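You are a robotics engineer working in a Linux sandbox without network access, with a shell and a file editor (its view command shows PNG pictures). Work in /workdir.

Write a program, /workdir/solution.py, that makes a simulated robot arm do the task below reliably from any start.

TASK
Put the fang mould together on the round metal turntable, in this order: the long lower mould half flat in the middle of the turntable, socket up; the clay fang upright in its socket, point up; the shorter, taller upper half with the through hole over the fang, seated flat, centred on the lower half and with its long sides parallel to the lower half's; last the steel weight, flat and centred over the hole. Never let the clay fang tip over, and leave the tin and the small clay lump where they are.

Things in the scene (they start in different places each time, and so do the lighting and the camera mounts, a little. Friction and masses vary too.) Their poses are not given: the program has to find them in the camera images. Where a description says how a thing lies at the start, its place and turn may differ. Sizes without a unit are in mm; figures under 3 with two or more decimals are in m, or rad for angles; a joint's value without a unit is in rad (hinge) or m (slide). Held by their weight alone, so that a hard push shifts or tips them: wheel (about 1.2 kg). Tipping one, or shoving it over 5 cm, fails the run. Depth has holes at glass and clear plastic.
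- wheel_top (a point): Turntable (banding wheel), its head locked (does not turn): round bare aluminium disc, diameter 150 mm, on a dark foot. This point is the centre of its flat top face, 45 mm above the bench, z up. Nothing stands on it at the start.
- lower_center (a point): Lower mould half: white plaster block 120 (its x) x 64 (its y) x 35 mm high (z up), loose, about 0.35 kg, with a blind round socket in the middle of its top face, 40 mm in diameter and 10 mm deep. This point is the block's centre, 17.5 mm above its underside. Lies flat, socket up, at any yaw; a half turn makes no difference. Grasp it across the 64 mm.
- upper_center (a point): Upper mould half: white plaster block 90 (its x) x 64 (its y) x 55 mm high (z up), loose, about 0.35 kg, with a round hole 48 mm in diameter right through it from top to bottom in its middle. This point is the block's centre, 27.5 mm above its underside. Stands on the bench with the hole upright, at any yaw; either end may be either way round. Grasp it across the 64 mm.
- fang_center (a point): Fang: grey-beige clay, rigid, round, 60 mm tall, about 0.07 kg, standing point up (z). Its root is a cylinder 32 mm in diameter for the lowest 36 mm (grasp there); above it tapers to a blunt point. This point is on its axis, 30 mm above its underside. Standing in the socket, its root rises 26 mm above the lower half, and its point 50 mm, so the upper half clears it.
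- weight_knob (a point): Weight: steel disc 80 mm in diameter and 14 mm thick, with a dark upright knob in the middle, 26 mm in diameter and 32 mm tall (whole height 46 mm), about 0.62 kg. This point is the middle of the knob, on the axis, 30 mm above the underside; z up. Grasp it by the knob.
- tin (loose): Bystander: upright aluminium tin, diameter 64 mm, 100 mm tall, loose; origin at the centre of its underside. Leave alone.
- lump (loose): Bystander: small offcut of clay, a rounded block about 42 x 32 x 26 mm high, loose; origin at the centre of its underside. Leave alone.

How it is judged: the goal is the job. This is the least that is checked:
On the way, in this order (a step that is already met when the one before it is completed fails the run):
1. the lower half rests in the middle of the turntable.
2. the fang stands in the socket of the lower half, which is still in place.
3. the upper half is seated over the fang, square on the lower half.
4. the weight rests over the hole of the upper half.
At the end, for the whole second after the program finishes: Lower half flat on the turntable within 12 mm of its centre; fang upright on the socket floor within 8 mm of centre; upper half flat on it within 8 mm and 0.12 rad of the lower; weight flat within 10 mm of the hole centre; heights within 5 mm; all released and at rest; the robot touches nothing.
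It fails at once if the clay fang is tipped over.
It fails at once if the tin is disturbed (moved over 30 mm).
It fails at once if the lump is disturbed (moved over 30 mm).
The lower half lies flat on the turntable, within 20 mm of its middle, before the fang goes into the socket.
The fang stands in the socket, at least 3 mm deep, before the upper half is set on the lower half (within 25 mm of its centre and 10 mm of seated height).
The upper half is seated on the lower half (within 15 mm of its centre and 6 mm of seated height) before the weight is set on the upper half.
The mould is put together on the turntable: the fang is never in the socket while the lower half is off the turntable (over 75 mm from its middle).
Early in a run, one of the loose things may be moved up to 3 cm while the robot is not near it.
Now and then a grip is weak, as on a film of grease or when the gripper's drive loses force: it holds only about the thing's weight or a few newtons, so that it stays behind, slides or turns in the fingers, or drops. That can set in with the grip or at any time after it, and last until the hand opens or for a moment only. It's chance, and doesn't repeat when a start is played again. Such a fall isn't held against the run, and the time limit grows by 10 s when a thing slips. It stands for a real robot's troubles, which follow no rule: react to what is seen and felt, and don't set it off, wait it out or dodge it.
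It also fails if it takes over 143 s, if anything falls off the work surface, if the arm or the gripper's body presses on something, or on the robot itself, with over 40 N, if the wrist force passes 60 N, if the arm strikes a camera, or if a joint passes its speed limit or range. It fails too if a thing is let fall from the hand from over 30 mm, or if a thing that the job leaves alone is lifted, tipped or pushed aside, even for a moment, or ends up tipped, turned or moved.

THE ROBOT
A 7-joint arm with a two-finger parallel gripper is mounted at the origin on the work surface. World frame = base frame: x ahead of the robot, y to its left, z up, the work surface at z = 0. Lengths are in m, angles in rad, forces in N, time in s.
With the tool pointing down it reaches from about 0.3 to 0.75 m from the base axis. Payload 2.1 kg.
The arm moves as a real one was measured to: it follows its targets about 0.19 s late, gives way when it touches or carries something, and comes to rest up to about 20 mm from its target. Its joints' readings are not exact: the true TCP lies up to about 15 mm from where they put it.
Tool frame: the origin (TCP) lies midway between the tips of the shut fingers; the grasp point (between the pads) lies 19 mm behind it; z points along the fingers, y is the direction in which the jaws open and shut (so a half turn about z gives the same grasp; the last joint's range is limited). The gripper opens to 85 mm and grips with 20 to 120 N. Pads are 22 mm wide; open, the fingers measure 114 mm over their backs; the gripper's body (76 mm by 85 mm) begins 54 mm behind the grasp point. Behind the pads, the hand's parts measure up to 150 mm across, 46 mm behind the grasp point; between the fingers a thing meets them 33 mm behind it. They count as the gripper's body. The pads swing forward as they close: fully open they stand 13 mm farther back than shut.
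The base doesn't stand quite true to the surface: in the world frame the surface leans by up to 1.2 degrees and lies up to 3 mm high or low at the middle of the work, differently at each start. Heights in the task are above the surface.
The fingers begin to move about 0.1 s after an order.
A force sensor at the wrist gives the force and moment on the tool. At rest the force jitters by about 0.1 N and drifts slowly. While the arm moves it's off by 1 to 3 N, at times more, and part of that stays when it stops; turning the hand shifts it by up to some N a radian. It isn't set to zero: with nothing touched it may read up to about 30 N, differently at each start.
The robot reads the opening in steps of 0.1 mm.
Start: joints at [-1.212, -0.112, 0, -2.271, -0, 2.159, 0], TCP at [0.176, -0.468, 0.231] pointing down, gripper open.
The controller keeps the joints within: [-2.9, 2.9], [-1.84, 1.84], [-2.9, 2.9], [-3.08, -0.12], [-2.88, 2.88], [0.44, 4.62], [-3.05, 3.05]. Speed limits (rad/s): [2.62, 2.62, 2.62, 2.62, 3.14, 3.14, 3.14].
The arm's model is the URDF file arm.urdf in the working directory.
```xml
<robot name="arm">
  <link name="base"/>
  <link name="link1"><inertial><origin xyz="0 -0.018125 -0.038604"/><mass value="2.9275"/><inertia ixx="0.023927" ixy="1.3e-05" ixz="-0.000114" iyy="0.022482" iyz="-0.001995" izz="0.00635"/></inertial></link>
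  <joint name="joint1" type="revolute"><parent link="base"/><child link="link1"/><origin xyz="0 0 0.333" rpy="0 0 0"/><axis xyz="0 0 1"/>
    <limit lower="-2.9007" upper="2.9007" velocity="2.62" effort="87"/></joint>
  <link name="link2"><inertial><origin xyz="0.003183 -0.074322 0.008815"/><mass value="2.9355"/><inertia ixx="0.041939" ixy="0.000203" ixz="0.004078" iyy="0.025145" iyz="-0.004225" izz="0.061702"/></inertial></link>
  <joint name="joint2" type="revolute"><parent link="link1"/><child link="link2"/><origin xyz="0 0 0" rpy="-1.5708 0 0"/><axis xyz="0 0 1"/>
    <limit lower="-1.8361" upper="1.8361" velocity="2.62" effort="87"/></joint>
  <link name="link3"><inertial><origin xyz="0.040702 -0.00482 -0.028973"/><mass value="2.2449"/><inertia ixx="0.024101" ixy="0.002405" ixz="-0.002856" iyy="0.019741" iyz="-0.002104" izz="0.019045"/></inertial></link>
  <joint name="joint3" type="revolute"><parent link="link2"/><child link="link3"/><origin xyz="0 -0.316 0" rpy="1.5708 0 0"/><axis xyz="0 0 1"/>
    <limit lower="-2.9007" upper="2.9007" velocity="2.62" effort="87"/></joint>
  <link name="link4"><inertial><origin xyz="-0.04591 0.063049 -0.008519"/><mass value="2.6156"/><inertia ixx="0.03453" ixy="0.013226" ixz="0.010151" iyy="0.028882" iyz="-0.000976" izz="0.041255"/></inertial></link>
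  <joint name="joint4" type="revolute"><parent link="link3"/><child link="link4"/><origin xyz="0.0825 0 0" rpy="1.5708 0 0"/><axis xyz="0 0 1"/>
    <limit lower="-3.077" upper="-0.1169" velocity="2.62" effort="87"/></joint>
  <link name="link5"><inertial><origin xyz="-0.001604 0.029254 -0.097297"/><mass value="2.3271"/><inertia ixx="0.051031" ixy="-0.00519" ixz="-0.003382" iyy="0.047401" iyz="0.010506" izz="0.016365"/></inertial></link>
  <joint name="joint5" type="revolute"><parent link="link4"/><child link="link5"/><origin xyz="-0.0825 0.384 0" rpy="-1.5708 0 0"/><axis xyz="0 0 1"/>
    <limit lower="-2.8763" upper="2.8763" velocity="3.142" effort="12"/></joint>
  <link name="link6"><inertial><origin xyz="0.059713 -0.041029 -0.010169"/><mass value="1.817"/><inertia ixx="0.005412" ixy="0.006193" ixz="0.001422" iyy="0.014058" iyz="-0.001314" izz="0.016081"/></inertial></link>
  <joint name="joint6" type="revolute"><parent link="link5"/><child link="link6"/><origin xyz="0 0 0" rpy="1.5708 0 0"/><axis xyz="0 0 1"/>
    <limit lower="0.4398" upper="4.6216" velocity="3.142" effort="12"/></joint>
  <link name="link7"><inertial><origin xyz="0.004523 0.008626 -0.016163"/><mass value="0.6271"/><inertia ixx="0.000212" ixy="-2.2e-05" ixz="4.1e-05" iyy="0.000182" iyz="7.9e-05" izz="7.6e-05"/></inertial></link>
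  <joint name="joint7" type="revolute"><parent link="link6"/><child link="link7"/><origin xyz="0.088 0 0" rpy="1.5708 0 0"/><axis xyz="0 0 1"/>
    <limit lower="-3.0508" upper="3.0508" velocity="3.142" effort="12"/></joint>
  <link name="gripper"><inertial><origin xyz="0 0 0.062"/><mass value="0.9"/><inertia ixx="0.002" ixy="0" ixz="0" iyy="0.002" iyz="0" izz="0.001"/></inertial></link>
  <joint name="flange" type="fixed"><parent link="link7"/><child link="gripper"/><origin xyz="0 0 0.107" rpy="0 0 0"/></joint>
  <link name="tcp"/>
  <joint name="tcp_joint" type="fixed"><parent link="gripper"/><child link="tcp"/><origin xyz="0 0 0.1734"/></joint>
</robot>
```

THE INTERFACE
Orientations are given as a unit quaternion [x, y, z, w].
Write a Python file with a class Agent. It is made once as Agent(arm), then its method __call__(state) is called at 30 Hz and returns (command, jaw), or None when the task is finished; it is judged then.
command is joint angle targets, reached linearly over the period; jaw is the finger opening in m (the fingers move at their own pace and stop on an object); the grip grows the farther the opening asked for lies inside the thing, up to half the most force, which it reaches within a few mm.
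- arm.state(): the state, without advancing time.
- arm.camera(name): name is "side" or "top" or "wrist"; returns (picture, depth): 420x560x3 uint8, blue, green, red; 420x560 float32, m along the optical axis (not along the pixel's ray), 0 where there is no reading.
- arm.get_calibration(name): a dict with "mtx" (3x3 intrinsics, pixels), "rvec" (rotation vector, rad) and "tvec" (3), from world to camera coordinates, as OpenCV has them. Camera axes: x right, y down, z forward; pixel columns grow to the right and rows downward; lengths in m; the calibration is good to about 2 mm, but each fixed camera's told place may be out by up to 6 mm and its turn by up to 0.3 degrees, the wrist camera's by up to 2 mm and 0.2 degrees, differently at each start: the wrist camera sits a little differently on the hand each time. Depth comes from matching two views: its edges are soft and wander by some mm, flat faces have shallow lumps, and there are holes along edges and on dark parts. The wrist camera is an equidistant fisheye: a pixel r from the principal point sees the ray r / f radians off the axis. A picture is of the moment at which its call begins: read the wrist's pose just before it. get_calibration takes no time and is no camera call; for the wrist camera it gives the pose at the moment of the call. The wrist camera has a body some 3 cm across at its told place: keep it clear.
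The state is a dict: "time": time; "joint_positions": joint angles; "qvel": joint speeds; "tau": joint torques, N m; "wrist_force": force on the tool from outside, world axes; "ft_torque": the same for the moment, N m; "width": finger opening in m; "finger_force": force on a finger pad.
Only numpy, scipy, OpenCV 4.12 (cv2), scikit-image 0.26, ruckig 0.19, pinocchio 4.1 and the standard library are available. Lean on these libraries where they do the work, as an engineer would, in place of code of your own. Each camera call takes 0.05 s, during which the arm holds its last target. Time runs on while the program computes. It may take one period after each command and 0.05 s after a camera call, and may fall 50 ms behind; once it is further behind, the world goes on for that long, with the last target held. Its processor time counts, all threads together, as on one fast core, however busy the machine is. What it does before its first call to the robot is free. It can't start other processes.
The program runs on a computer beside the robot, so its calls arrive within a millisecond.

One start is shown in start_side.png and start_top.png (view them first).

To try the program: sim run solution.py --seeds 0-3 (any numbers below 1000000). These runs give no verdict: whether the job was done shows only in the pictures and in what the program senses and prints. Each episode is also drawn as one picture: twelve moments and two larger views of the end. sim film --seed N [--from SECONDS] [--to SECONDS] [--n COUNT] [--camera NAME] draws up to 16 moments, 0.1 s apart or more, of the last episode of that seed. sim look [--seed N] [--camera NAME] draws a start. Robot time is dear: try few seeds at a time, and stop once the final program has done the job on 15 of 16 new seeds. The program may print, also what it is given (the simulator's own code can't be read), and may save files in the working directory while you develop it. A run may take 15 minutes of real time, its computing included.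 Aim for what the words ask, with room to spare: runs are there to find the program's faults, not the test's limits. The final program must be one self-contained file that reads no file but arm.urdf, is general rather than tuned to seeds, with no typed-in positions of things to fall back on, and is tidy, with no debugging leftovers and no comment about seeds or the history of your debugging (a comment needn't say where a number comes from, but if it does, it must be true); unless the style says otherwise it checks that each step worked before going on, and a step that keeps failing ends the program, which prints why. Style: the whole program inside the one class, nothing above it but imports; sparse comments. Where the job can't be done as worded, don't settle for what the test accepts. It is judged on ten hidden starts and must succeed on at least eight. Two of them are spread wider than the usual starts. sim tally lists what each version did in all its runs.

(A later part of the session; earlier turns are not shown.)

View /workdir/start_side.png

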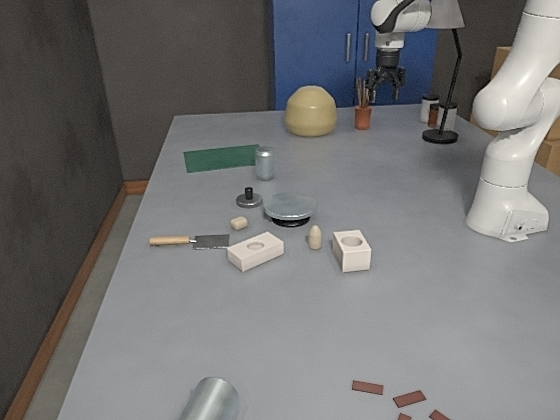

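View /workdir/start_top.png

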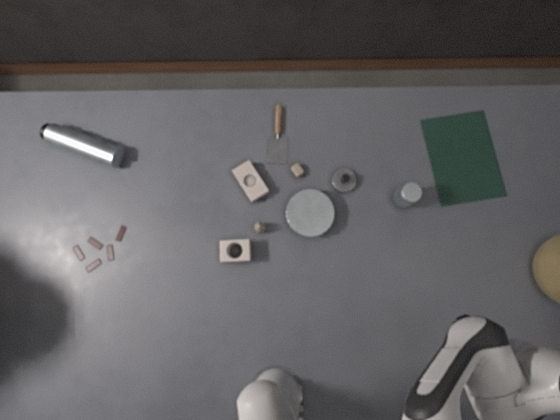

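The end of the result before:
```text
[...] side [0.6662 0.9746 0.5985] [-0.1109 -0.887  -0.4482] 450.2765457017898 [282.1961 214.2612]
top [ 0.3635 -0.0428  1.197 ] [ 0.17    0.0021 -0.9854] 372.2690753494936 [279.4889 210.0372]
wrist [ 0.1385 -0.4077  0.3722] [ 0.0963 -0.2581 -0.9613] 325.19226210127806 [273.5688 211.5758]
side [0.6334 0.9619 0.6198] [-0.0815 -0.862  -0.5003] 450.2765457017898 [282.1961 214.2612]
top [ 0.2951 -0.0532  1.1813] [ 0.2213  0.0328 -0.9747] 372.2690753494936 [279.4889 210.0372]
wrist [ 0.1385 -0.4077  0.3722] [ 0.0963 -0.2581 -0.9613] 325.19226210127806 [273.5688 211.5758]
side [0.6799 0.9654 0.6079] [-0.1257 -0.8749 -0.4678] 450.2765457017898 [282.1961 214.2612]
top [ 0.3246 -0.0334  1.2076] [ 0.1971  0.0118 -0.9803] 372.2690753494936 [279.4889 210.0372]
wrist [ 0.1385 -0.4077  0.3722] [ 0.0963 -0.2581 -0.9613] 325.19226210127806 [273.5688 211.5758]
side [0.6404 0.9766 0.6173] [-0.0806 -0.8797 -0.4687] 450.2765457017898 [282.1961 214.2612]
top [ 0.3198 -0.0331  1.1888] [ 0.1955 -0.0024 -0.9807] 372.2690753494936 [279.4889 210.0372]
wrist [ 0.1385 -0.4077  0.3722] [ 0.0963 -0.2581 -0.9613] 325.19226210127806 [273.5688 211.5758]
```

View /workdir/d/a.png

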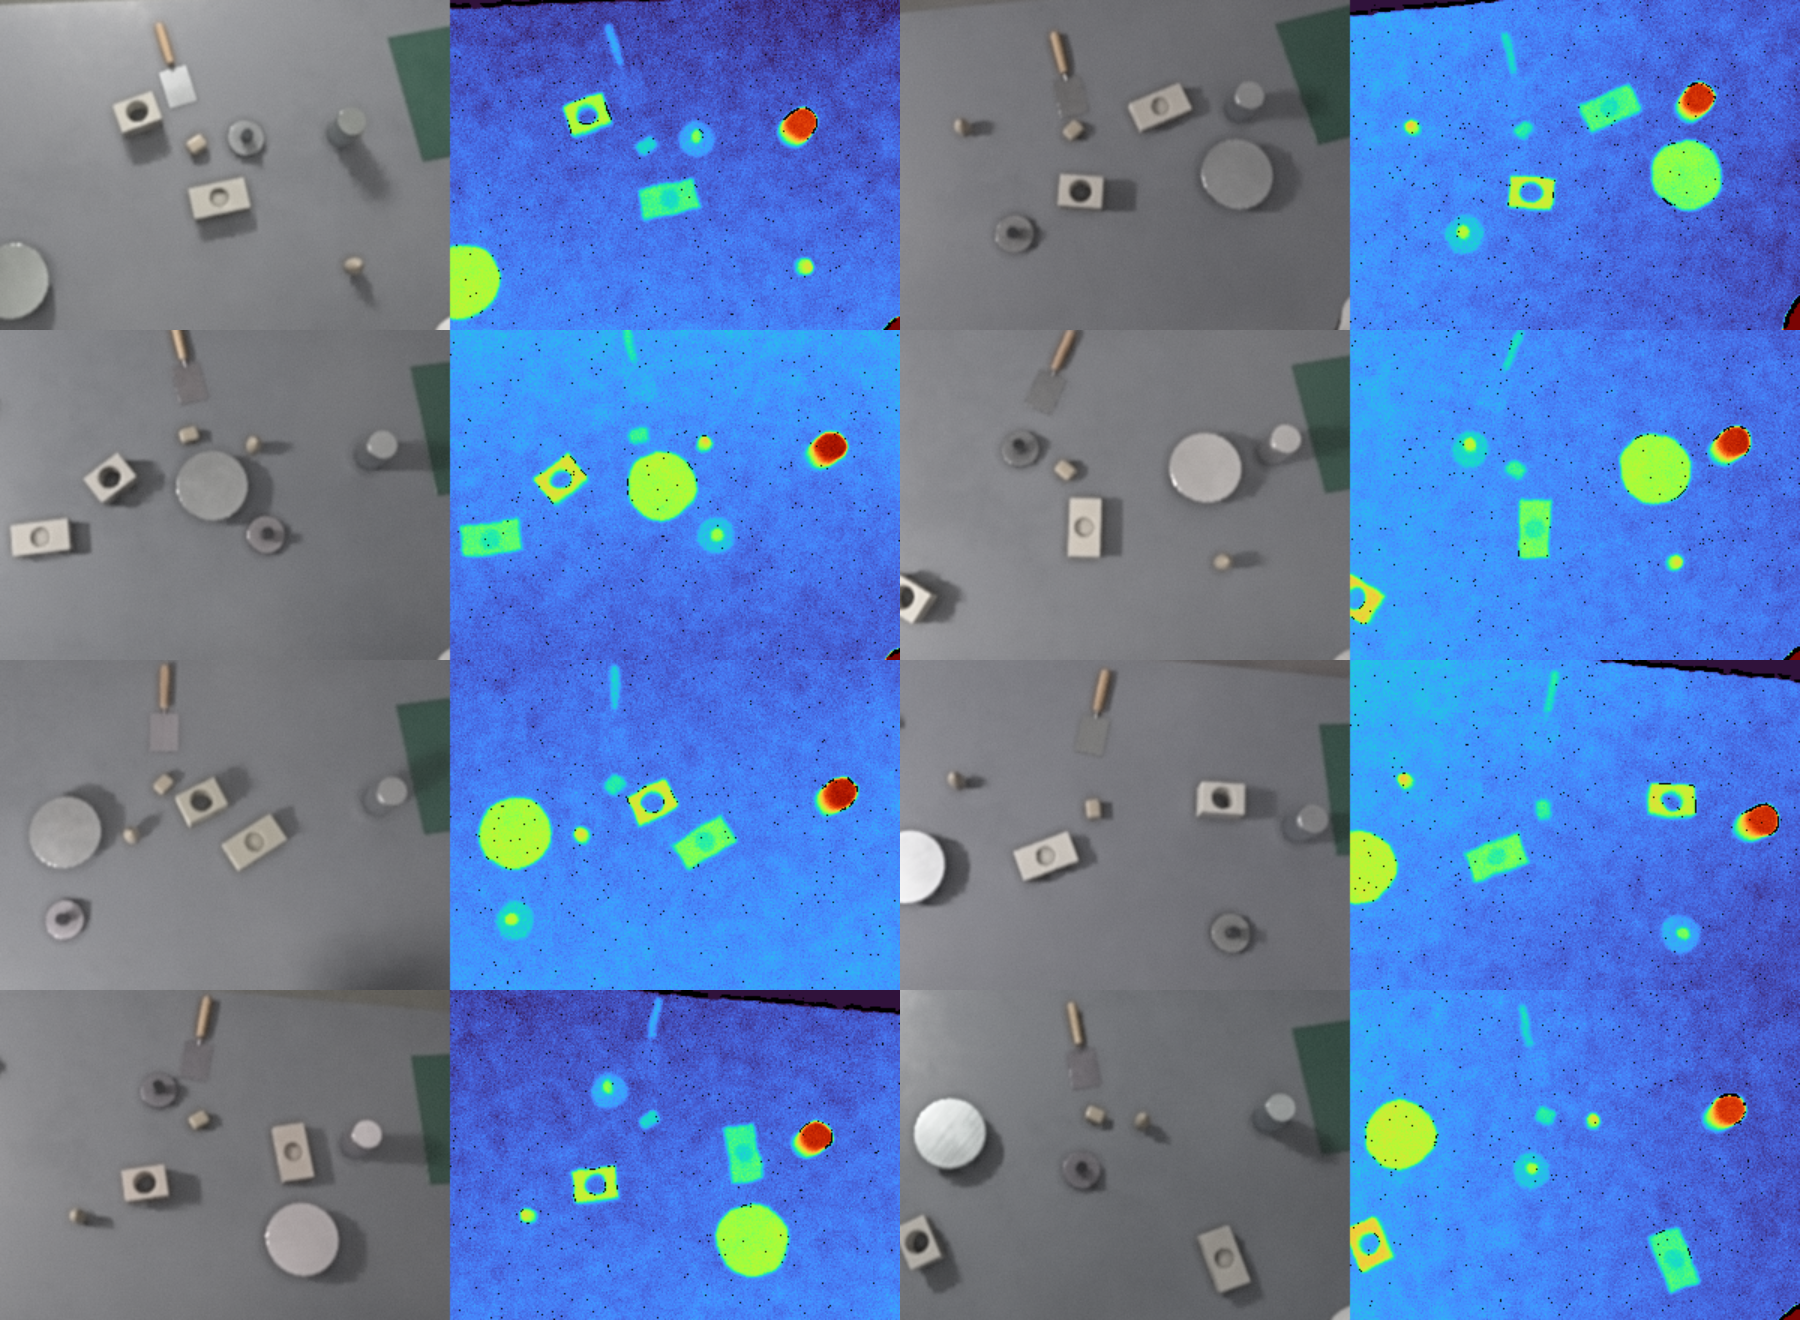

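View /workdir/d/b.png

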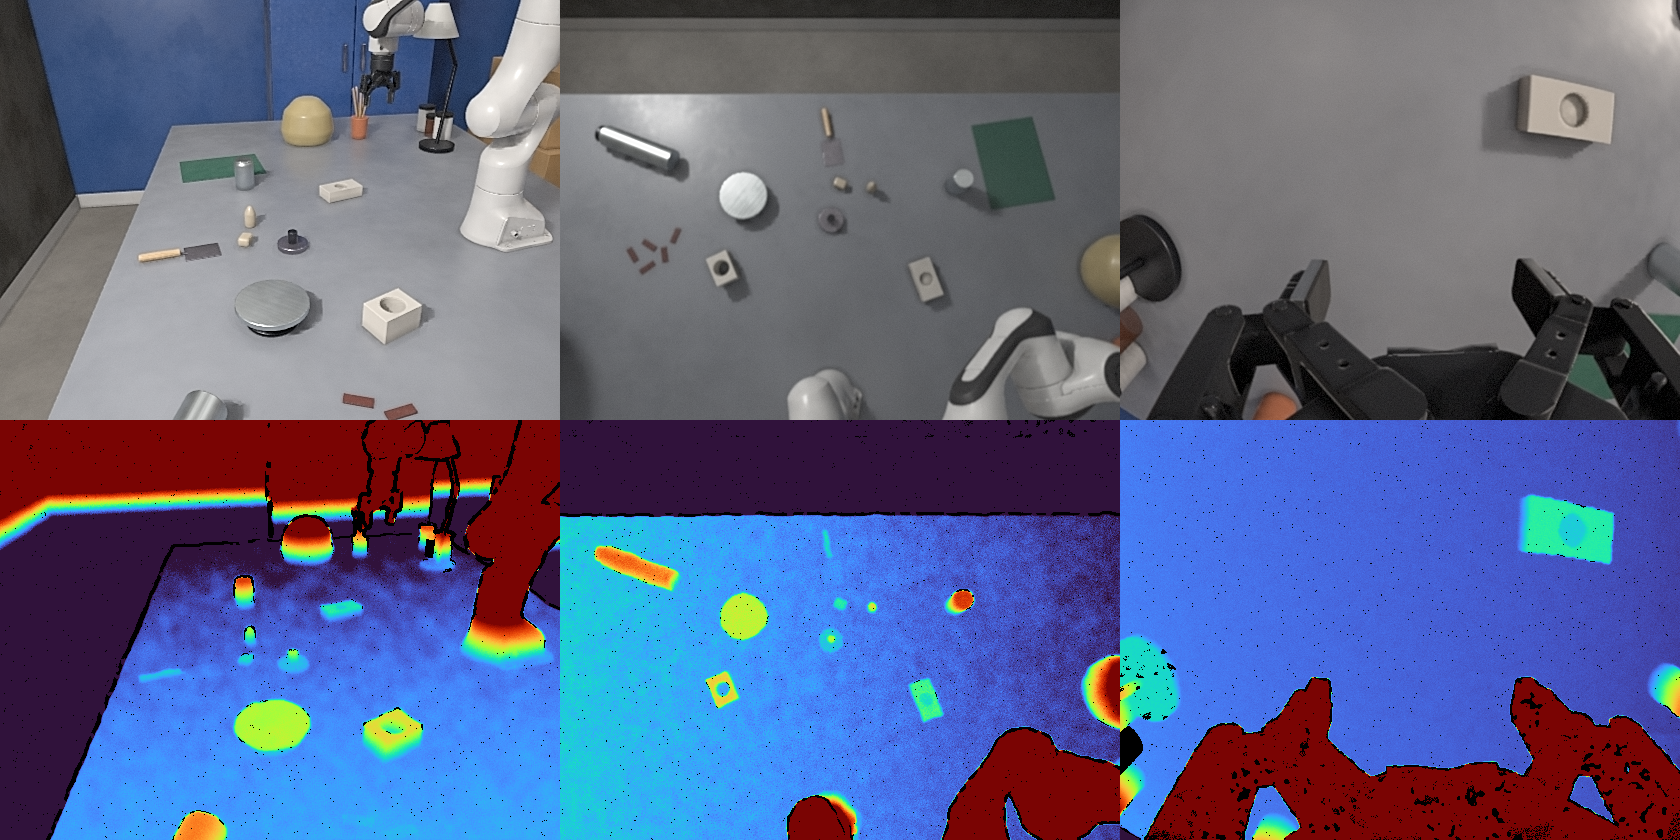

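```bash
cd /workdir; cat > e1.py <<'E'
import numpy as np, pickle, cv2, pinocchio as pin
from scipy import ndimage as ndi
class Agent:
    def __init__(s, arm):
        s.arm=arm; s.m=pin.buildModelFromUrdf('arm.urdf'); s.d=s.m.createData(); s.f=s.m.getFrameId('tcp'); s.g=s.run(); s.log=[]; s.pics=[]; s.jaw=.085
    def __call__(s, st):
        s.st=st
        try: q=next(s.g)
        except StopIteration:
            pickle.dump((s.log,s.pics),open('d/e1.pkl','wb')); return None
        s.log.append((st,q.copy(),s.jaw)); return q,s.jaw
    def ik(s,p,yaw,q):
        R=pin.rpy.rpyToMatrix(np.pi,0,yaw); q=q.copy()
        for i in range(30):
            J=pin.computeFrameJacobian(s.m,s.d,q,s.f,pin.LOCAL_WORLD_ALIGNED); pin.framesForwardKinematics(s.m,s.d,q); T=s.d.oMf[s.f]
            e=np.r_[p-T.translation,pin.log3(R@T.rotation.T)]
            if abs(e).max()<1e-6: break
            k=[0,1,3,4,5,6]; q[k]+=np.linalg.solve(J[:,k],e)
        return q
    def go(s,x,T,w=1.):
        x=np.array(x,float);n=int(T*30)
        for i in range(1,n+1):
            u=i/n;u=u**3*(10-15*u+6*u*u);y=s.x+(x-s.x)*u; s.q=s.ik(y[:3],y[3],s.q); yield s.q
        s.x=x
        for i in range(int(w*30)): yield s.q
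    def pic(s,n='wrist'):
        s.pics.append((s.arm.state(),s.arm.get_calibration(n))+tuple(s.arm.camera(n)))
    def run(s):
        s.q=s.st['joint_positions'].copy(); pin.framesForwardKinematics(s.m,s.d,s.q); s.x=np.r_[s.d.oMf[s.f].translation,-1.212]
        s.pic('top')
        # seed 0 layout, read off the top picture
        c=s.pics[0][1];dep=s.pics[0][3];K=c['mtx'];Rm=cv2.Rodrigues(c['rvec'])[0]
        def W(u,v):
            z=np.median(dep[v-2:v+3,u-2:u+3]);return (np.array([(u-K[0,2])/K[0,0]*z,(v-K[1,2])/K[1,1]*z,z])-c['tvec'])@Rm
        pts=[W(*a) for a in [(310,212),(250,181),(259,227),(235,250),(344,180)]];print(pts)
        for p in pts:
            yield from s.go([p[0]+.03,p[1],.2,0],2.);s.pic()
            yield from s.go([p[0],p[1],.12,0],1.);s.pic()
        x=s.x.copy()
        for d in [(.002,0,0),(.004,0,0),(.008,0,0),(0,0,0),(0,.003,0),(0,.006,0),(0,0,0),(0,0,.004),(0,0,.008)]:
            yield from s.go(x+np.r_[d,0],.3,.7)
        yield from s.go(x+[0,0,0,1.5],1.5);s.pic()
        yield from s.go(x+[0,0,0,-1.5],2.5);s.pic()
        for j in [.064,.032,0]:
            s.jaw=j; yield from s.go(s.x,.1,.9);s.pic()
E
sim run e1.py --seeds 0
cat > p1.py <<'E'
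import pickle,cv2,numpy as np,pinocchio as pin
exec(open('v.py').read().split('rows=')[0])
log,pics=pickle.load(open('d/e1.pkl','rb'))
m=pin.buildModelFromUrdf('arm.urdf');d=m.createData();f=m.getFrameId('tcp')
def fk(q): pin.framesForwardKinematics(m,d,q);return d.oMf[f].copy()
st,c=pics[1][:2];T=fk(st['joint_positions']);Rm=cv2.Rodrigues(c['rvec'])[0];print(T.inverse()*pin.SE3(Rm.T,-Rm.T@c['tvec']))
for i in range(0,len(log),10):
    st,q,j=log[i];print('%.2f'%st['time'],(fk(q).translation*1e3).round(1),((fk(st['joint_positions']).translation-fk(q).translation)*1e3).round(1),((st['joint_positions']-q)*1e3).round(1),st['wrist_force'].round(1),round(st['width'],4))
o=[]
for st,c,im,dep in pics[1:13]:
    P=cloud(c,dep,True)
    h=cv2.applyColorMap(np.clip((P[...,2]+.02)/.1*255,0,255).astype(np.uint8),cv2.COLORMAP_TURBO);h[dep==0]=0
    o.append(np.hstack([im,h]))
cv2.imwrite('d/a.png',np.vstack([np.hstack(o[i:i+2]) for i in range(0,10,2)]))
E
python p1.py
```

View /workdir/d/a.png

```text
seed 0: ran (45.1 s)
  peaks (forces smoothed over 0.04 s; joint_speed as a share of its limit): {'wrist_N': 1.35, 'joint_speed': 0.69}
  printed:
    [array([ 0.55792646, -0.13710322,  0.00106777]), array([0.66679375, 0.05524917, 0.0032368 ]), array([0.51283195, 0.02783055, 0.0064681 ]), array([0.44175792, 0.10480824, 0.0053721 ]), array([ 0.64920178, -0.24538577,  0.04460031])]
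seed 0 drawn, picture: /workdir/pics/film_9_0.png
1 run
  R =
0.000456759    0.960728     0.27749
         -1 0.000349951 0.000434433
0.000320264    -0.27749    0.960728
  p = -0.0699957  0.0134463  -0.141907

0.00 [ 175.6 -468.2  230.2] [-0. -0.  0.] [-0.   1.5  0.   2.2  0.  -2.8  0. ] [ 3.   5.6 -9.3] 0.0854
0.38 [ 194.5 -453.   228.8] [-18.2 -14.8   1.1] [-45.2  20.8  -0.   27.1   0.   -8.9   8.8] [ 2.1  5.2 -9. ] 0.085
0.72 [ 272.6 -390.3  223.1] [-57.7 -52.5  -0.3] [-157.9   61.3    0.2   71.2    0.   -28.7   28.1] [ 0.6  4.1 -9.5] 0.085
1.05 [ 394.6 -292.3  214.2] [-77.5 -69.6   2.3] [-219.8  -14.3    6.4   -3.8    0.   -35.2   49.6] [ 1.   5.  -9.2] 0.085
1.38 [ 511.3 -198.6  205.6] [-79.5 -49.    7.5] [-161.5 -150.3   11.6 -160.4    0.     4.9   88.9] [ 0.3  7.3 -9.2] 0.085
1.72 [ 577.  -145.9  200.8] [-46.7 -20.6   4.8] [ -68.4 -122.2   11.7 -152.7    0.    38.4   75.5] [-0.2  6.1 -9.6] 0.085
2.05 [ 587.9 -137.1  200. ] [-5.9  2.5 -5.4] [-10.2 -23.1  11.7 -51.5   0.   45.1  32.5] [-0.5  4.1 -9.8] 0.085
2.38 [ 587.9 -137.1  200. ] [ 0.1  2.4 -5.3] [ -7.1  -6.4  10.8 -27.7   0.   37.3  19.4] [-2.   3.5 -9.9] 0.085
2.72 [ 587.9 -137.1  200. ] [ 0.2  2.4 -5. ] [ -7.1  -6.4  10.8 -26.8   0.   36.6  18.8] [-2.   3.9 -9.8] 0.085
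3.05 [ 587.9 -137.1  200. ] [ 0.2  2.4 -5. ] [ -7.1  -6.4  10.8 -26.7   0.   36.5  18.8] [-1.9  3.6 -9.9] 0.085
3.43 [ 580.1 -137.1  179.1] [ 7.9  2.4 15.3] [ -4.1  -8.8  10.7  26.2   0.  -19.9  21.6] [-2.   3.6 -9.2] 0.085
3.77 [ 562.8 -137.1  133. ] [12.5  2.7 32.1] [   2.7  -10.     6.5   81.7    0.  -102.6   24.1] [-1.5  3.1 -8.6] 0.085
4.10 [ 557.9 -137.1  120. ] [1.6 3.7 1. ] [  4.3  11.1   2.5  24.7   0.  -32.7  21.1] [ -1.9   3.2 -10.2] 0.085
4.43 [ 557.9 -137.1  120. ] [-0.3  3.9 -3.3] [  3.8  13.8   2.5  15.5   0.  -21.2  20.5] [-1.8  3.7 -9.4] 0.085
4.77 [ 557.9 -137.1  120. ] [-0.2  3.9 -3.3] [  3.8  13.8   2.5  15.5   0.  -20.9  20.5] [-1.8  3.5 -9.6] 0.085
5.10 [ 557.9 -137.1  120. ] [-0.2  3.9 -3.3] [  3.8  13.8   2.5  15.5   0.  -20.9  20.5] [-1.7  3.5 -9.6] 0.085
5.48 [ 564.3 -128.3  123.7] [-6.6 -5.  -7. ] [-13.6   9.3   2.5  -2.4   0.   -7.6   3.1] [-1.7  3.7 -9.4] 0.085
5.82 [590.6 -91.9 138.8] [-24.2 -29.6 -17.3] [-59.6 -16.4   2.5 -74.    0.   50.1 -63.6] [-2.1  2.5 -9.5] 0.085
6.15 [631.7 -34.9 162.5] [-33.1 -39.4 -17.5] [ -70.9  -67.8    2.5 -155.8    0.   104.3  -84.9] [-2.4  3.4 -9. ] 0.085
6.48 [671.   19.5 185.1] [-32.  -33.7 -14.4] [ -54.3  -93.4    2.8 -186.6    0.   110.7  -69.7] [-2.8  3.  -9.5] 0.085
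6.82 [693.1  50.1 197.9] [-19.1 -16.4  -8.6] [ -25.1  -71.6    2.8 -139.1    0.    83.6  -41.8] [-1.5  3.4 -9.7] 0.085
7.15 [696.8  55.2 200. ] [-4.3 -1.8 -4.4] [ -4.9 -25.2   2.8 -55.3   0.   45.4 -21.9] [-1.8  4.  -9. ] 0.085
7.48 [696.8  55.2 200. ] [-0.8 -0.9 -4.7] [ -4.  -12.6   2.8 -35.7   0.   38.1 -20.8] [-1.6  3.3 -9.7] 0.085
7.82 [696.8  55.2 200. ] [-0.7 -0.9 -4.4] [ -4.  -12.5   2.8 -34.8   0.   37.4 -20.8] [-1.7  3.8 -9.6] 0.085
8.15 [696.8  55.2 200. ] [-0.7 -0.9 -4.3] [ -4.  -12.4   2.8 -34.7   0.   37.3 -20.8] [-1.7  3.6 -9.5] 0.085
8.53 [688.9  55.2 179.1] [ 6.9 -0.9 15.3] [ -4.9  -2.4   2.8  33.4   0.  -22.6 -21.5] [-1.7  3.8 -9.2] 0.085
8.87 [671.7  55.2 133. ] [13.1 -1.7 30.8] [  -6.9   11.9    2.8  105.5    0.  -103.6  -22.8] [-2.2  3.5 -9.7] 0.085
9.20 [666.8  55.2 120. ] [ 2.4 -2.1 -0.2] [ -6.3  19.5   2.8  35.5   0.  -33.5 -22.1] [ -1.9   2.9 -10.2] 0.085
9.53 [666.8  55.2 120. ] [ 0.3 -2.  -4.7] [ -6.   19.5   2.8  23.2   0.  -21.6 -21.8] [-1.5  3.3 -9.5] 0.085
9.87 [666.8  55.2 120. ] [ 0.3 -2.  -4.7] [ -6.   19.6   2.8  23.2   0.  -21.4 -21.8] [-1.9  3.3 -9.5] 0.085
10.20 [666.8  55.2 120. ] [ 0.4 -2.  -4.7] [ -6.   19.6   2.8  23.2   0.  -21.4 -21.8] [-1.8  3.2 -9.2] 0.085
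10.58 [661.1  54.  123.7] [ 6.  -0.8 -8.4] [ -4.8  41.4   2.8  48.5   0.  -24.9 -20.6] [-1.7  3.3 -9.3] 0.085
10.92 [637.6  48.8 138.8] [ 24.2   4.  -20.5] [  0.3 111.1   2.8 124.4   0.  -32.3 -15.5] [-1.   3.3 -9.9] 0.085
11.25 [600.9  40.7 162.5] [ 35.7   8.8 -24.9] [  8.1 148.4   1.8 159.7   0.  -32.1  -6.7] [-1.6  3.8 -9.3] 0.085
11.58 [565.9  32.9 185.1] [ 33.8   8.  -20.6] [  8.6 134.5   1.5 135.6   0.  -20.1   2.8] [-2.   3.6 -9.7] 0.085
11.92 [546.1  28.6 197.9] [ 21.1   5.9 -12. ] [ 7.  82.8  1.5 78.6  0.  -7.3  8.6] [-1.1  3.3 -8.8] 0.085
12.25 [542.8  27.8 200. ] [ 7.9  4.  -5. ] [ 4.9 33.8  1.5 31.5  0.  -4.7  9.7] [-1.9  4.  -9.3] 0.085
12.58 [542.8  27.8 200. ] [ 5.1  3.7 -5. ] [ 4.8 27.2  1.5 23.1  0.  -4.7  9.7] [-1.6  3.8 -9.4] 0.085
12.92 [542.8  27.8 200. ] [ 5.   3.7 -5.1] [ 4.8 27.2  1.5 22.9  0.  -4.7  9.7] [-1.8  3.6 -9.5] 0.085
13.25 [542.8  27.8 200. ] [ 5.   3.7 -5.1] [ 4.8 27.2  1.5 23.   0.  -4.8  9.7] [-1.7  3.7 -9.2] 0.085
13.63 [535.   27.8 179.1] [10.9  3.6 13.9] [  4.1  20.3   1.5  69.    0.  -62.2   8.9] [-1.7  3.4 -9.2] 0.085
13.97 [517.7  27.8 133. ] [13.1  2.7 30.5] [   2.3   -8.3    1.5   85.     0.  -107.3    7.2] [-2.6  3.5 -7.9] 0.085
14.30 [512.8  27.8 120. ] [-0.1  1.7  2.9] [  1.8   4.3   1.5  20.1   0.  -33.8   6.7] [-2.   3.9 -9.9] 0.085
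14.63 [512.8  27.8 120. ] [-2.   1.6 -2. ] [  1.8   9.5   1.5  11.6   0.  -21.1   6.7] [-1.9  3.  -9.3] 0.085
14.97 [512.8  27.8 120. ] [-2.   1.6 -2. ] [  1.8   9.5   1.5  11.6   0.  -20.9   6.7] [-1.9  3.3 -9.2] 0.085
15.30 [512.8  27.8 120. ] [-2.   1.6 -2. ] [  1.8   9.5   1.5  11.6   0.  -20.9   6.7] [-1.7  3.3 -9.4] 0.085
15.68 [510.9  31.4 123.7] [-0.1 -1.9 -5.7] [ -5.3  20.9   1.5  15.4   0.  -13.3  -0.4] [-1.5  3.4 -9.3] 0.085
16.02 [503.2  45.9 138.8] [  8.3 -13.2 -18.9] [-28.7  63.    1.5  28.5   0.   19.5 -30.1] [-2.1  3.  -9.7] 0.085
16.35 [491.   68.7 162.5] [ 19.5 -16.7 -25.5] [-39.   89.2   1.5  34.3   0.   59.5 -53.9] [-1.8  2.8 -9.7] 0.085
16.68 [479.4  90.5 185.1] [ 18.6 -13.5 -21.5] [-34.6  76.    1.5  26.2   0.   55.5 -50.7] [-2.7  3.7 -9.5] 0.085
17.02 [472.9 102.8 197.9] [ 13.9  -6.3 -12.7] [-19.8  49.2   1.5  18.1   0.   38.8 -36.1] [-2.   3.6 -9.1] 0.085
17.35 [471.8 104.8 200. ] [10.  -0.5 -5.9] [ -6.9  29.9   1.5  14.8   0.   24.7 -23.3] [-1.8  3.3 -9.8] 0.085
17.68 [471.8 104.8 200. ] [ 9.2 -0.3 -5.9] [ -6.2  28.4   1.5  13.3   0.   23.9 -22.5] [-2.3  3.3 -9.8] 0.085
18.02 [471.8 104.8 200. ] [ 9.2 -0.4 -5.9] [ -6.2  28.4   1.5  13.2   0.   23.9 -22.5] [ -2.3   3.2 -10.1] 0.085
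18.35 [471.7 104.8 200. ] [ 9.2 -0.4 -5.9] [ -6.2  28.3   1.5  13.3   0.   23.8 -22.5] [ -2.    3.1 -10. ] 0.085
18.73 [463.9 104.8 179.1] [15.1 -0.8 13.1] [ -9.7  17.9   1.5  57.6   0.  -35.3 -25.8] [-1.7  3.7 -8.9] 0.085
19.07 [446.7 104.8 133. ] [13.2 -2.6 31.7] [ -13.2  -19.4    1.5   79.2    0.  -111.5  -28.6] [-2.8  3.1 -9.2] 0.085
19.40 [441.8 104.8 120. ] [-0.1 -3.1  4. ] [ -8.   -1.3   1.5  16.5   0.  -35.  -23.7] [ -2.4   2.9 -10.8] 0.085
19.73 [441.8 104.8 120. ] [-1.8 -3.2 -1.3] [ -7.5   6.7   1.5   9.4   0.  -21.5 -23.1] [-1.6  3.7 -8.7] 0.085
20.07 [441.8 104.8 120. ] [-1.7 -3.2 -1.2] [ -7.5   6.7   1.5   9.4   0.  -21.3 -23.1] [-1.5  3.6 -9.1] 0.085
20.40 [441.8 104.8 120. ] [-1.7 -3.2 -1.2] [ -7.4   6.7   1.5   9.4   0.  -21.3 -23.1] [-1.9  3.6 -9.1] 0.085
20.78 [452.7  88.7 123.7] [-12.5  12.9  -4.9] [ 31.9  -4.5   1.5 -16.5   0.   -6.4  16.3] [-1.9  3.8 -9.1] 0.085
21.12 [497.6  22.5 138.8] [-40.5  54.2 -12.4] [ 119.7  -68.3    1.5 -125.7    0.    59.5  127.3] [-1.7  5.1 -9.9] 0.085
21.45 [567.9 -81.2 162.5] [-55.4  73.8 -13.5] [ 129.1 -156.7   -1.5 -257.7    0.   126.7  138.5] [-2.4  3.5 -9.5] 0.085
21.78 [ 635.1 -180.3  185.1] [-53.5  65.2  -9.7] [  85.2 -200.    -3.8 -328.5    0.   154.    95.2] [-1.3  4.9 -9.3] 0.085
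22.12 [ 672.9 -236.1  197.9] [-32.6  33.1  -6. ] [  34.3 -150.5   -3.9 -258.5    0.   126.2   46.8] [-0.9  2.5 -9.4] 0.085
22.45 [ 679.2 -245.4  200. ] [-7.6  3.8 -5.2] [  5.1 -40.9  -3.9 -83.2   0.   55.4  18.4] [-1.5  3.5 -9.3] 0.085
22.78 [ 679.2 -245.4  200. ] [-0.6  0.4 -5.5] [  3.8 -12.3  -3.9 -37.4   0.   38.3  17. ] [ -1.6   3.6 -10. ] 0.085
23.12 [ 679.2 -245.4  200. ] [-0.3  0.3 -4.6] [  3.8 -12.3  -3.9 -35.    0.   36.4  17. ] [-1.8  3.5 -9.6] 0.085
23.45 [ 679.2 -245.4  200. ] [-0.3  0.3 -4.5] [  3.8 -12.2  -3.9 -34.9   0.   36.3  17. ] [-2.   3.6 -9.5] 0.085
23.83 [ 671.4 -245.4  179.1] [ 7.3  0.4 15.2] [  7.6   1.2  -3.9  38.7   0.  -25.5  20.6] [-1.5  3.5 -9.1] 0.085
24.17 [ 654.1 -245.4  133. ] [14.   1.5 30.5] [  12.6   17.7   -3.9  113.1    0.  -105.2   24.8] [-1.8  3.6 -8.7] 0.085
24.50 [ 649.2 -245.4  120. ] [ 3.   1.  -0.6] [  6.7  22.1  -3.9  39.5   0.  -34.6  19.1] [ -2.4   3.1 -10.2] 0.085
24.83 [ 649.2 -245.4  120. ] [ 1.   1.3 -5.2] [  6.1  22.1  -3.9  27.    0.  -22.6  18.4] [-2.1  4.  -9.1] 0.085
25.17 [ 649.2 -245.4  120. ] [ 1.   1.3 -5.2] [  6.1  22.1  -3.9  27.    0.  -22.4  18.4] [-2.   3.8 -9.4] 0.085
25.50 [ 649.2 -245.4  120. ] [ 1.   1.3 -5.2] [  6.1  22.1  -3.9  26.8   0.  -22.4  18.4] [-2.   4.  -9.3] 0.085
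25.88 [ 651.2 -245.4  120. ] [-1.   1.3 -5.2] [  5.1  16.2  -3.9  17.1   0.  -18.5  17.4] [-1.9  3.8 -9.3] 0.085
26.22 [ 651.2 -245.4  120. ] [-1.   1.3 -5.2] [  5.1  16.2  -3.9  17.1   0.  -18.5  17.4] [-2.1  3.8 -9.3] 0.085
26.55 [ 651.2 -245.4  120. ] [-1.   1.3 -5.2] [  5.1  16.2  -3.9  17.    0.  -18.4  17.4] [-1.9  3.4 -9.5] 0.085
26.88 [ 653.2 -245.4  120. ] [-3.   1.2 -5.2] [  4.1  10.3  -3.9   7.2   0.  -14.5  16.4] [-2.1  3.7 -9.1] 0.085
27.22 [ 653.2 -245.4  120. ] [-3.   1.3 -5.2] [  4.1  10.3  -3.9   7.2   0.  -14.5  16.4] [-2.   3.6 -9.3] 0.085
27.55 [ 653.2 -245.4  120. ] [-3.   1.3 -5.2] [  4.   10.2  -3.9   7.    0.  -14.4  16.4] [-2.1  3.7 -9.1] 0.085
27.88 [ 657.2 -245.4  120. ] [-6.9  1.2 -5.1] [  2.1  -1.7  -3.9 -12.8   0.   -6.4  14.4] [-2.1  3.7 -9.5] 0.085
28.22 [ 657.2 -245.4  120. ] [-6.3  1.  -4.5] [  2.1  -1.7  -3.9 -11.3   0.   -6.4  14.4] [-2.2  3.8 -9.2] 0.085
28.55 [ 657.1 -245.4  120. ] [-6.2  1.  -4.5] [  2.1  -1.4  -3.9 -10.8   0.   -6.5  14.5] [-1.8  3.8 -9.4] 0.085
28.88 [ 649.2 -245.4  120. ] [ 1.7  1.  -4.5] [  6.1  22.1  -3.9  28.6   0.  -22.4  18.5] [-1.8  3.5 -9.1] 0.085
29.22 [ 649.2 -245.4  120. ] [ 1.7  1.  -4.5] [  6.1  22.1  -3.9  28.6   0.  -22.4  18.4] [-1.8  3.7 -9.7] 0.085
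29.55 [ 649.2 -245.4  120. ] [ 1.7  1.  -4.5] [  6.1  22.2  -3.9  28.6   0.  -22.5  18.4] [-2.   3.7 -9.3] 0.085
29.88 [ 649.2 -242.4  120. ] [ 1.7 -2.  -4.5] [  2.   25.4  -3.9  34.    0.  -24.6  14.4] [-2.   3.6 -9.2] 0.085
30.22 [ 649.2 -242.4  120. ] [ 1.5 -1.9 -4.7] [  2.   25.4  -3.9  33.5   0.  -24.6  14.4] [-1.9  3.4 -9. ] 0.085
30.55 [ 649.2 -242.4  120. ] [ 1.5 -1.9 -4.7] [  2.   25.5  -3.9  33.6   0.  -24.7  14.4] [-1.9  3.3 -9.3] 0.085
30.88 [ 649.2 -239.4  120. ] [ 1.5 -4.  -5. ] [ -2.   28.7  -2.6  38.2   0.  -26.6  10.3] [-2.   3.5 -8.9] 0.085
31.22 [ 649.2 -239.4  120. ] [ 1.8 -2.4 -5.5] [ -1.5  28.7  -0.9  36.9   0.  -25.8  10.3] [-1.8  3.4 -9. ] 0.085
31.55 [ 649.2 -239.5  120. ] [ 1.8 -2.3 -5.5] [ -1.4  28.6  -0.9  36.8   0.  -25.7  10.4] [-1.7  3.3 -9. ] 0.085
31.88 [ 649.2 -245.4  120. ] [ 1.8  3.5 -5.5] [  6.5  22.1  -0.9  26.    0.  -21.3  18.4] [-1.7  3.6 -9.4] 0.085
32.22 [ 649.2 -245.4  120. ] [ 1.2  2.1 -5.5] [  4.4  22.1  -0.9  26.    0.  -21.3  18.4] [-1.6  3.5 -9.2] 0.085
32.55 [ 649.2 -245.4  120. ] [ 1.2  2.1 -5.6] [  4.4  22.2  -0.9  25.9   0.  -21.2  18.4] [-1.7  3.5 -9.3] 0.085
32.88 [ 649.2 -245.4  124. ] [ 1.3  2.1 -9.4] [  4.4  27.1  -0.9  23.6   0.  -13.8  18.4] [-1.6  3.4 -9.2] 0.085
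33.22 [ 649.2 -245.4  124. ] [ 1.7  2.  -8.1] [  4.4  25.2  -0.9  23.6   0.  -13.8  18.4] [-1.6  3.8 -8.8] 0.085
33.55 [ 649.2 -245.4  124. ] [ 1.7  2.  -8.1] [  4.4  25.2  -0.9  23.5   0.  -13.7  18.4] [-1.7  3.7 -9.2] 0.085
33.88 [ 649.2 -245.4  128. ] [  2.    1.8 -11. ] [ 4.4 28.6 -0.9 21.   0.  -6.2 18.4] [-1.8  3.2 -9.2] 0.085
34.22 [ 649.2 -245.4  128. ] [ 2.9  1.5 -8. ] [ 4.4 24.4 -0.9 21.   0.  -6.2 18.4] [-2.   3.7 -9.3] 0.085
34.55 [ 649.2 -245.4  128. ] [ 2.9  1.5 -8. ] [ 4.4 24.4 -0.9 21.   0.  -6.2 18.6] [-1.8  3.5 -9.3] 0.085
34.88 [ 649.2 -245.4  127.2] [ 2.9  1.5 -7.2] [  4.4  23.4  -0.9  21.5   0.   -7.7 143.5] [-2.   4.1 -9.3] 0.085
35.22 [ 649.2 -245.4  124.5] [ 2.8  1.4 -4.5] [  4.3  19.9  -0.9  23.2   0.  -12.8 374.8] [-2.6  2.2 -9.1] 0.085
35.55 [ 649.2 -245.4  121.4] [ 2.3  1.  -1.8] [  3.4  16.   -0.9  24.4   0.  -18.6 387.7] [-1.9 -0.8 -9. ] 0.085
35.88 [ 649.2 -245.4  120. ] [ 0.5  1.5 -2.3] [  3.2  14.2  -0.9  20.8   0.  -21.2 163.6] [-1.3 -2.4 -9.2] 0.085
36.22 [ 649.2 -245.4  120. ] [-0.1  1.7 -2.9] [  3.2  14.1  -0.9  19.4   0.  -21.3  27.4] [-0.6 -2.6 -9.4] 0.085
36.55 [ 649.2 -245.4  120. ] [-0.1  1.7 -2.9] [  3.2  14.1  -0.9  19.4   0.  -21.3  18.9] [-0.4 -2.2 -9.6] 0.085
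36.88 [ 649.2 -245.4  120. ] [-0.1  1.7 -2.9] [  3.2  14.1  -0.9  19.4   0.  -21.3  18.5] [-0.5 -2.2 -9.7] 0.085
37.27 [ 649.2 -245.4  120. ] [-0.1  1.7 -2.9] [  3.2  14.1  -0.9  19.4   0.  -21.3   4.9] [-0.5 -2.4 -9.6] 0.085
37.60 [ 649.2 -245.4  120. ] [-0.2  1.4 -2.9] [   2.7   14.1   -0.9   19.4    0.   -21.3 -160.2] [ -0.9  -2.4 -10.2] 0.085
37.93 [ 649.2 -245.4  120. ] [-0.3  1.2 -2.9] [   2.5   14.1   -0.9   19.4    0.   -21.3 -358.3] [-2.1 -1.6 -8.9] 0.085
38.27 [ 649.2 -245.4  120. ] [-0.3  1.2 -2.9] [   2.5   14.1   -0.9   19.4    0.   -21.3 -490.6] [ -2.6   1.6 -10.1] 0.085
38.60 [ 649.2 -245.4  120. ] [-0.3  1.2 -2.9] [   2.5   14.1   -0.9   19.4    0.   -21.3 -506.4] [ -2.2   3.9 -10.3] 0.085
38.93 [ 649.2 -245.4  120. ] [-0.3  1.2 -2.9] [   2.5   14.1   -0.9   19.4    0.   -21.3 -378.6] [ 1.3  5.9 -9.4] 0.085
39.27 [ 649.2 -245.4  120. ] [-0.3  1.2 -2.9] [   2.5   14.1   -0.9   19.4    0.   -21.3 -185.6] [  3.    5.9 -10. ] 0.085
39.60 [ 649.2 -245.4  120. ] [-0.2  1.3 -2.9] [  2.5  14.1  -0.9  19.4   0.  -21.3 -41. ] [ 4.   5.8 -9.2] 0.085
39.93 [ 649.2 -245.4  120. ] [-0.3  1.2 -2.9] [  2.5  14.1  -0.9  19.4   0.  -21.3 -19.2] [ 4.2  5.6 -8.8] 0.085
40.27 [ 649.2 -245.4  120. ] [-0.2  1.2 -2.9] [  2.5  14.1  -0.9  19.4   0.  -21.3 -18.3] [ 3.9  5.5 -9.2] 0.085
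40.60 [ 649.2 -245.4  120. ] [-0.2  1.2 -2.9] [  2.5  14.1  -0.9  19.4   0.  -21.3 -18.3] [ 4.1  5.8 -9.1] 0.085
40.98 [ 649.2 -245.4  120. ] [-0.2  1.2 -2.9] [  2.5  14.1  -0.9  19.4   0.  -21.3 -18.3] [ 4.   5.6 -9.6] 0.064
41.32 [ 649.2 -245.4  120. ] [-0.3  1.2 -2.9] [  2.5  14.1  -0.9  19.4   0.  -21.3 -18.3] [ 4.2  5.6 -9.1] 0.064
41.65 [ 649.2 -245.4  120. ] [-0.3  1.2 -2.9] [  2.5  14.1  -0.9  19.4   0.  -21.3 -18.3] [ 4.1  5.5 -9.3] 0.064
42.03 [ 649.2 -245.4  120. ] [-0.2  1.2 -2.9] [  2.5  14.1  -0.9  19.4   0.  -21.3 -18.3] [ 4.1  5.6 -9.3] 0.0325
42.37 [ 649.2 -245.4  120. ] [-0.2  1.2 -2.9] [  2.5  14.1  -0.9  19.4   0.  -21.3 -18.3] [ 4.2  5.5 -9.2] 0.032
42.70 [ 649.2 -245.4  120. ] [-0.3  1.2 -2.9] [  2.5  14.1  -0.9  19.4   0.  -21.3 -18.3] [ 4.3  5.5 -9.2] 0.032
43.08 [ 649.2 -245.4  120. ] [-0.3  1.2 -2.9] [  2.5  14.1  -0.9  19.4   0.  -21.3 -18.3] [ 4.2  5.4 -9.3] 0.0005
43.42 [ 649.2 -245.4  120. ] [-0.3  1.2 -2.9] [  2.5  14.1  -0.9  19.4   0.  -21.3 -18.3] [ 4.2  5.5 -9.4] 0.0
```

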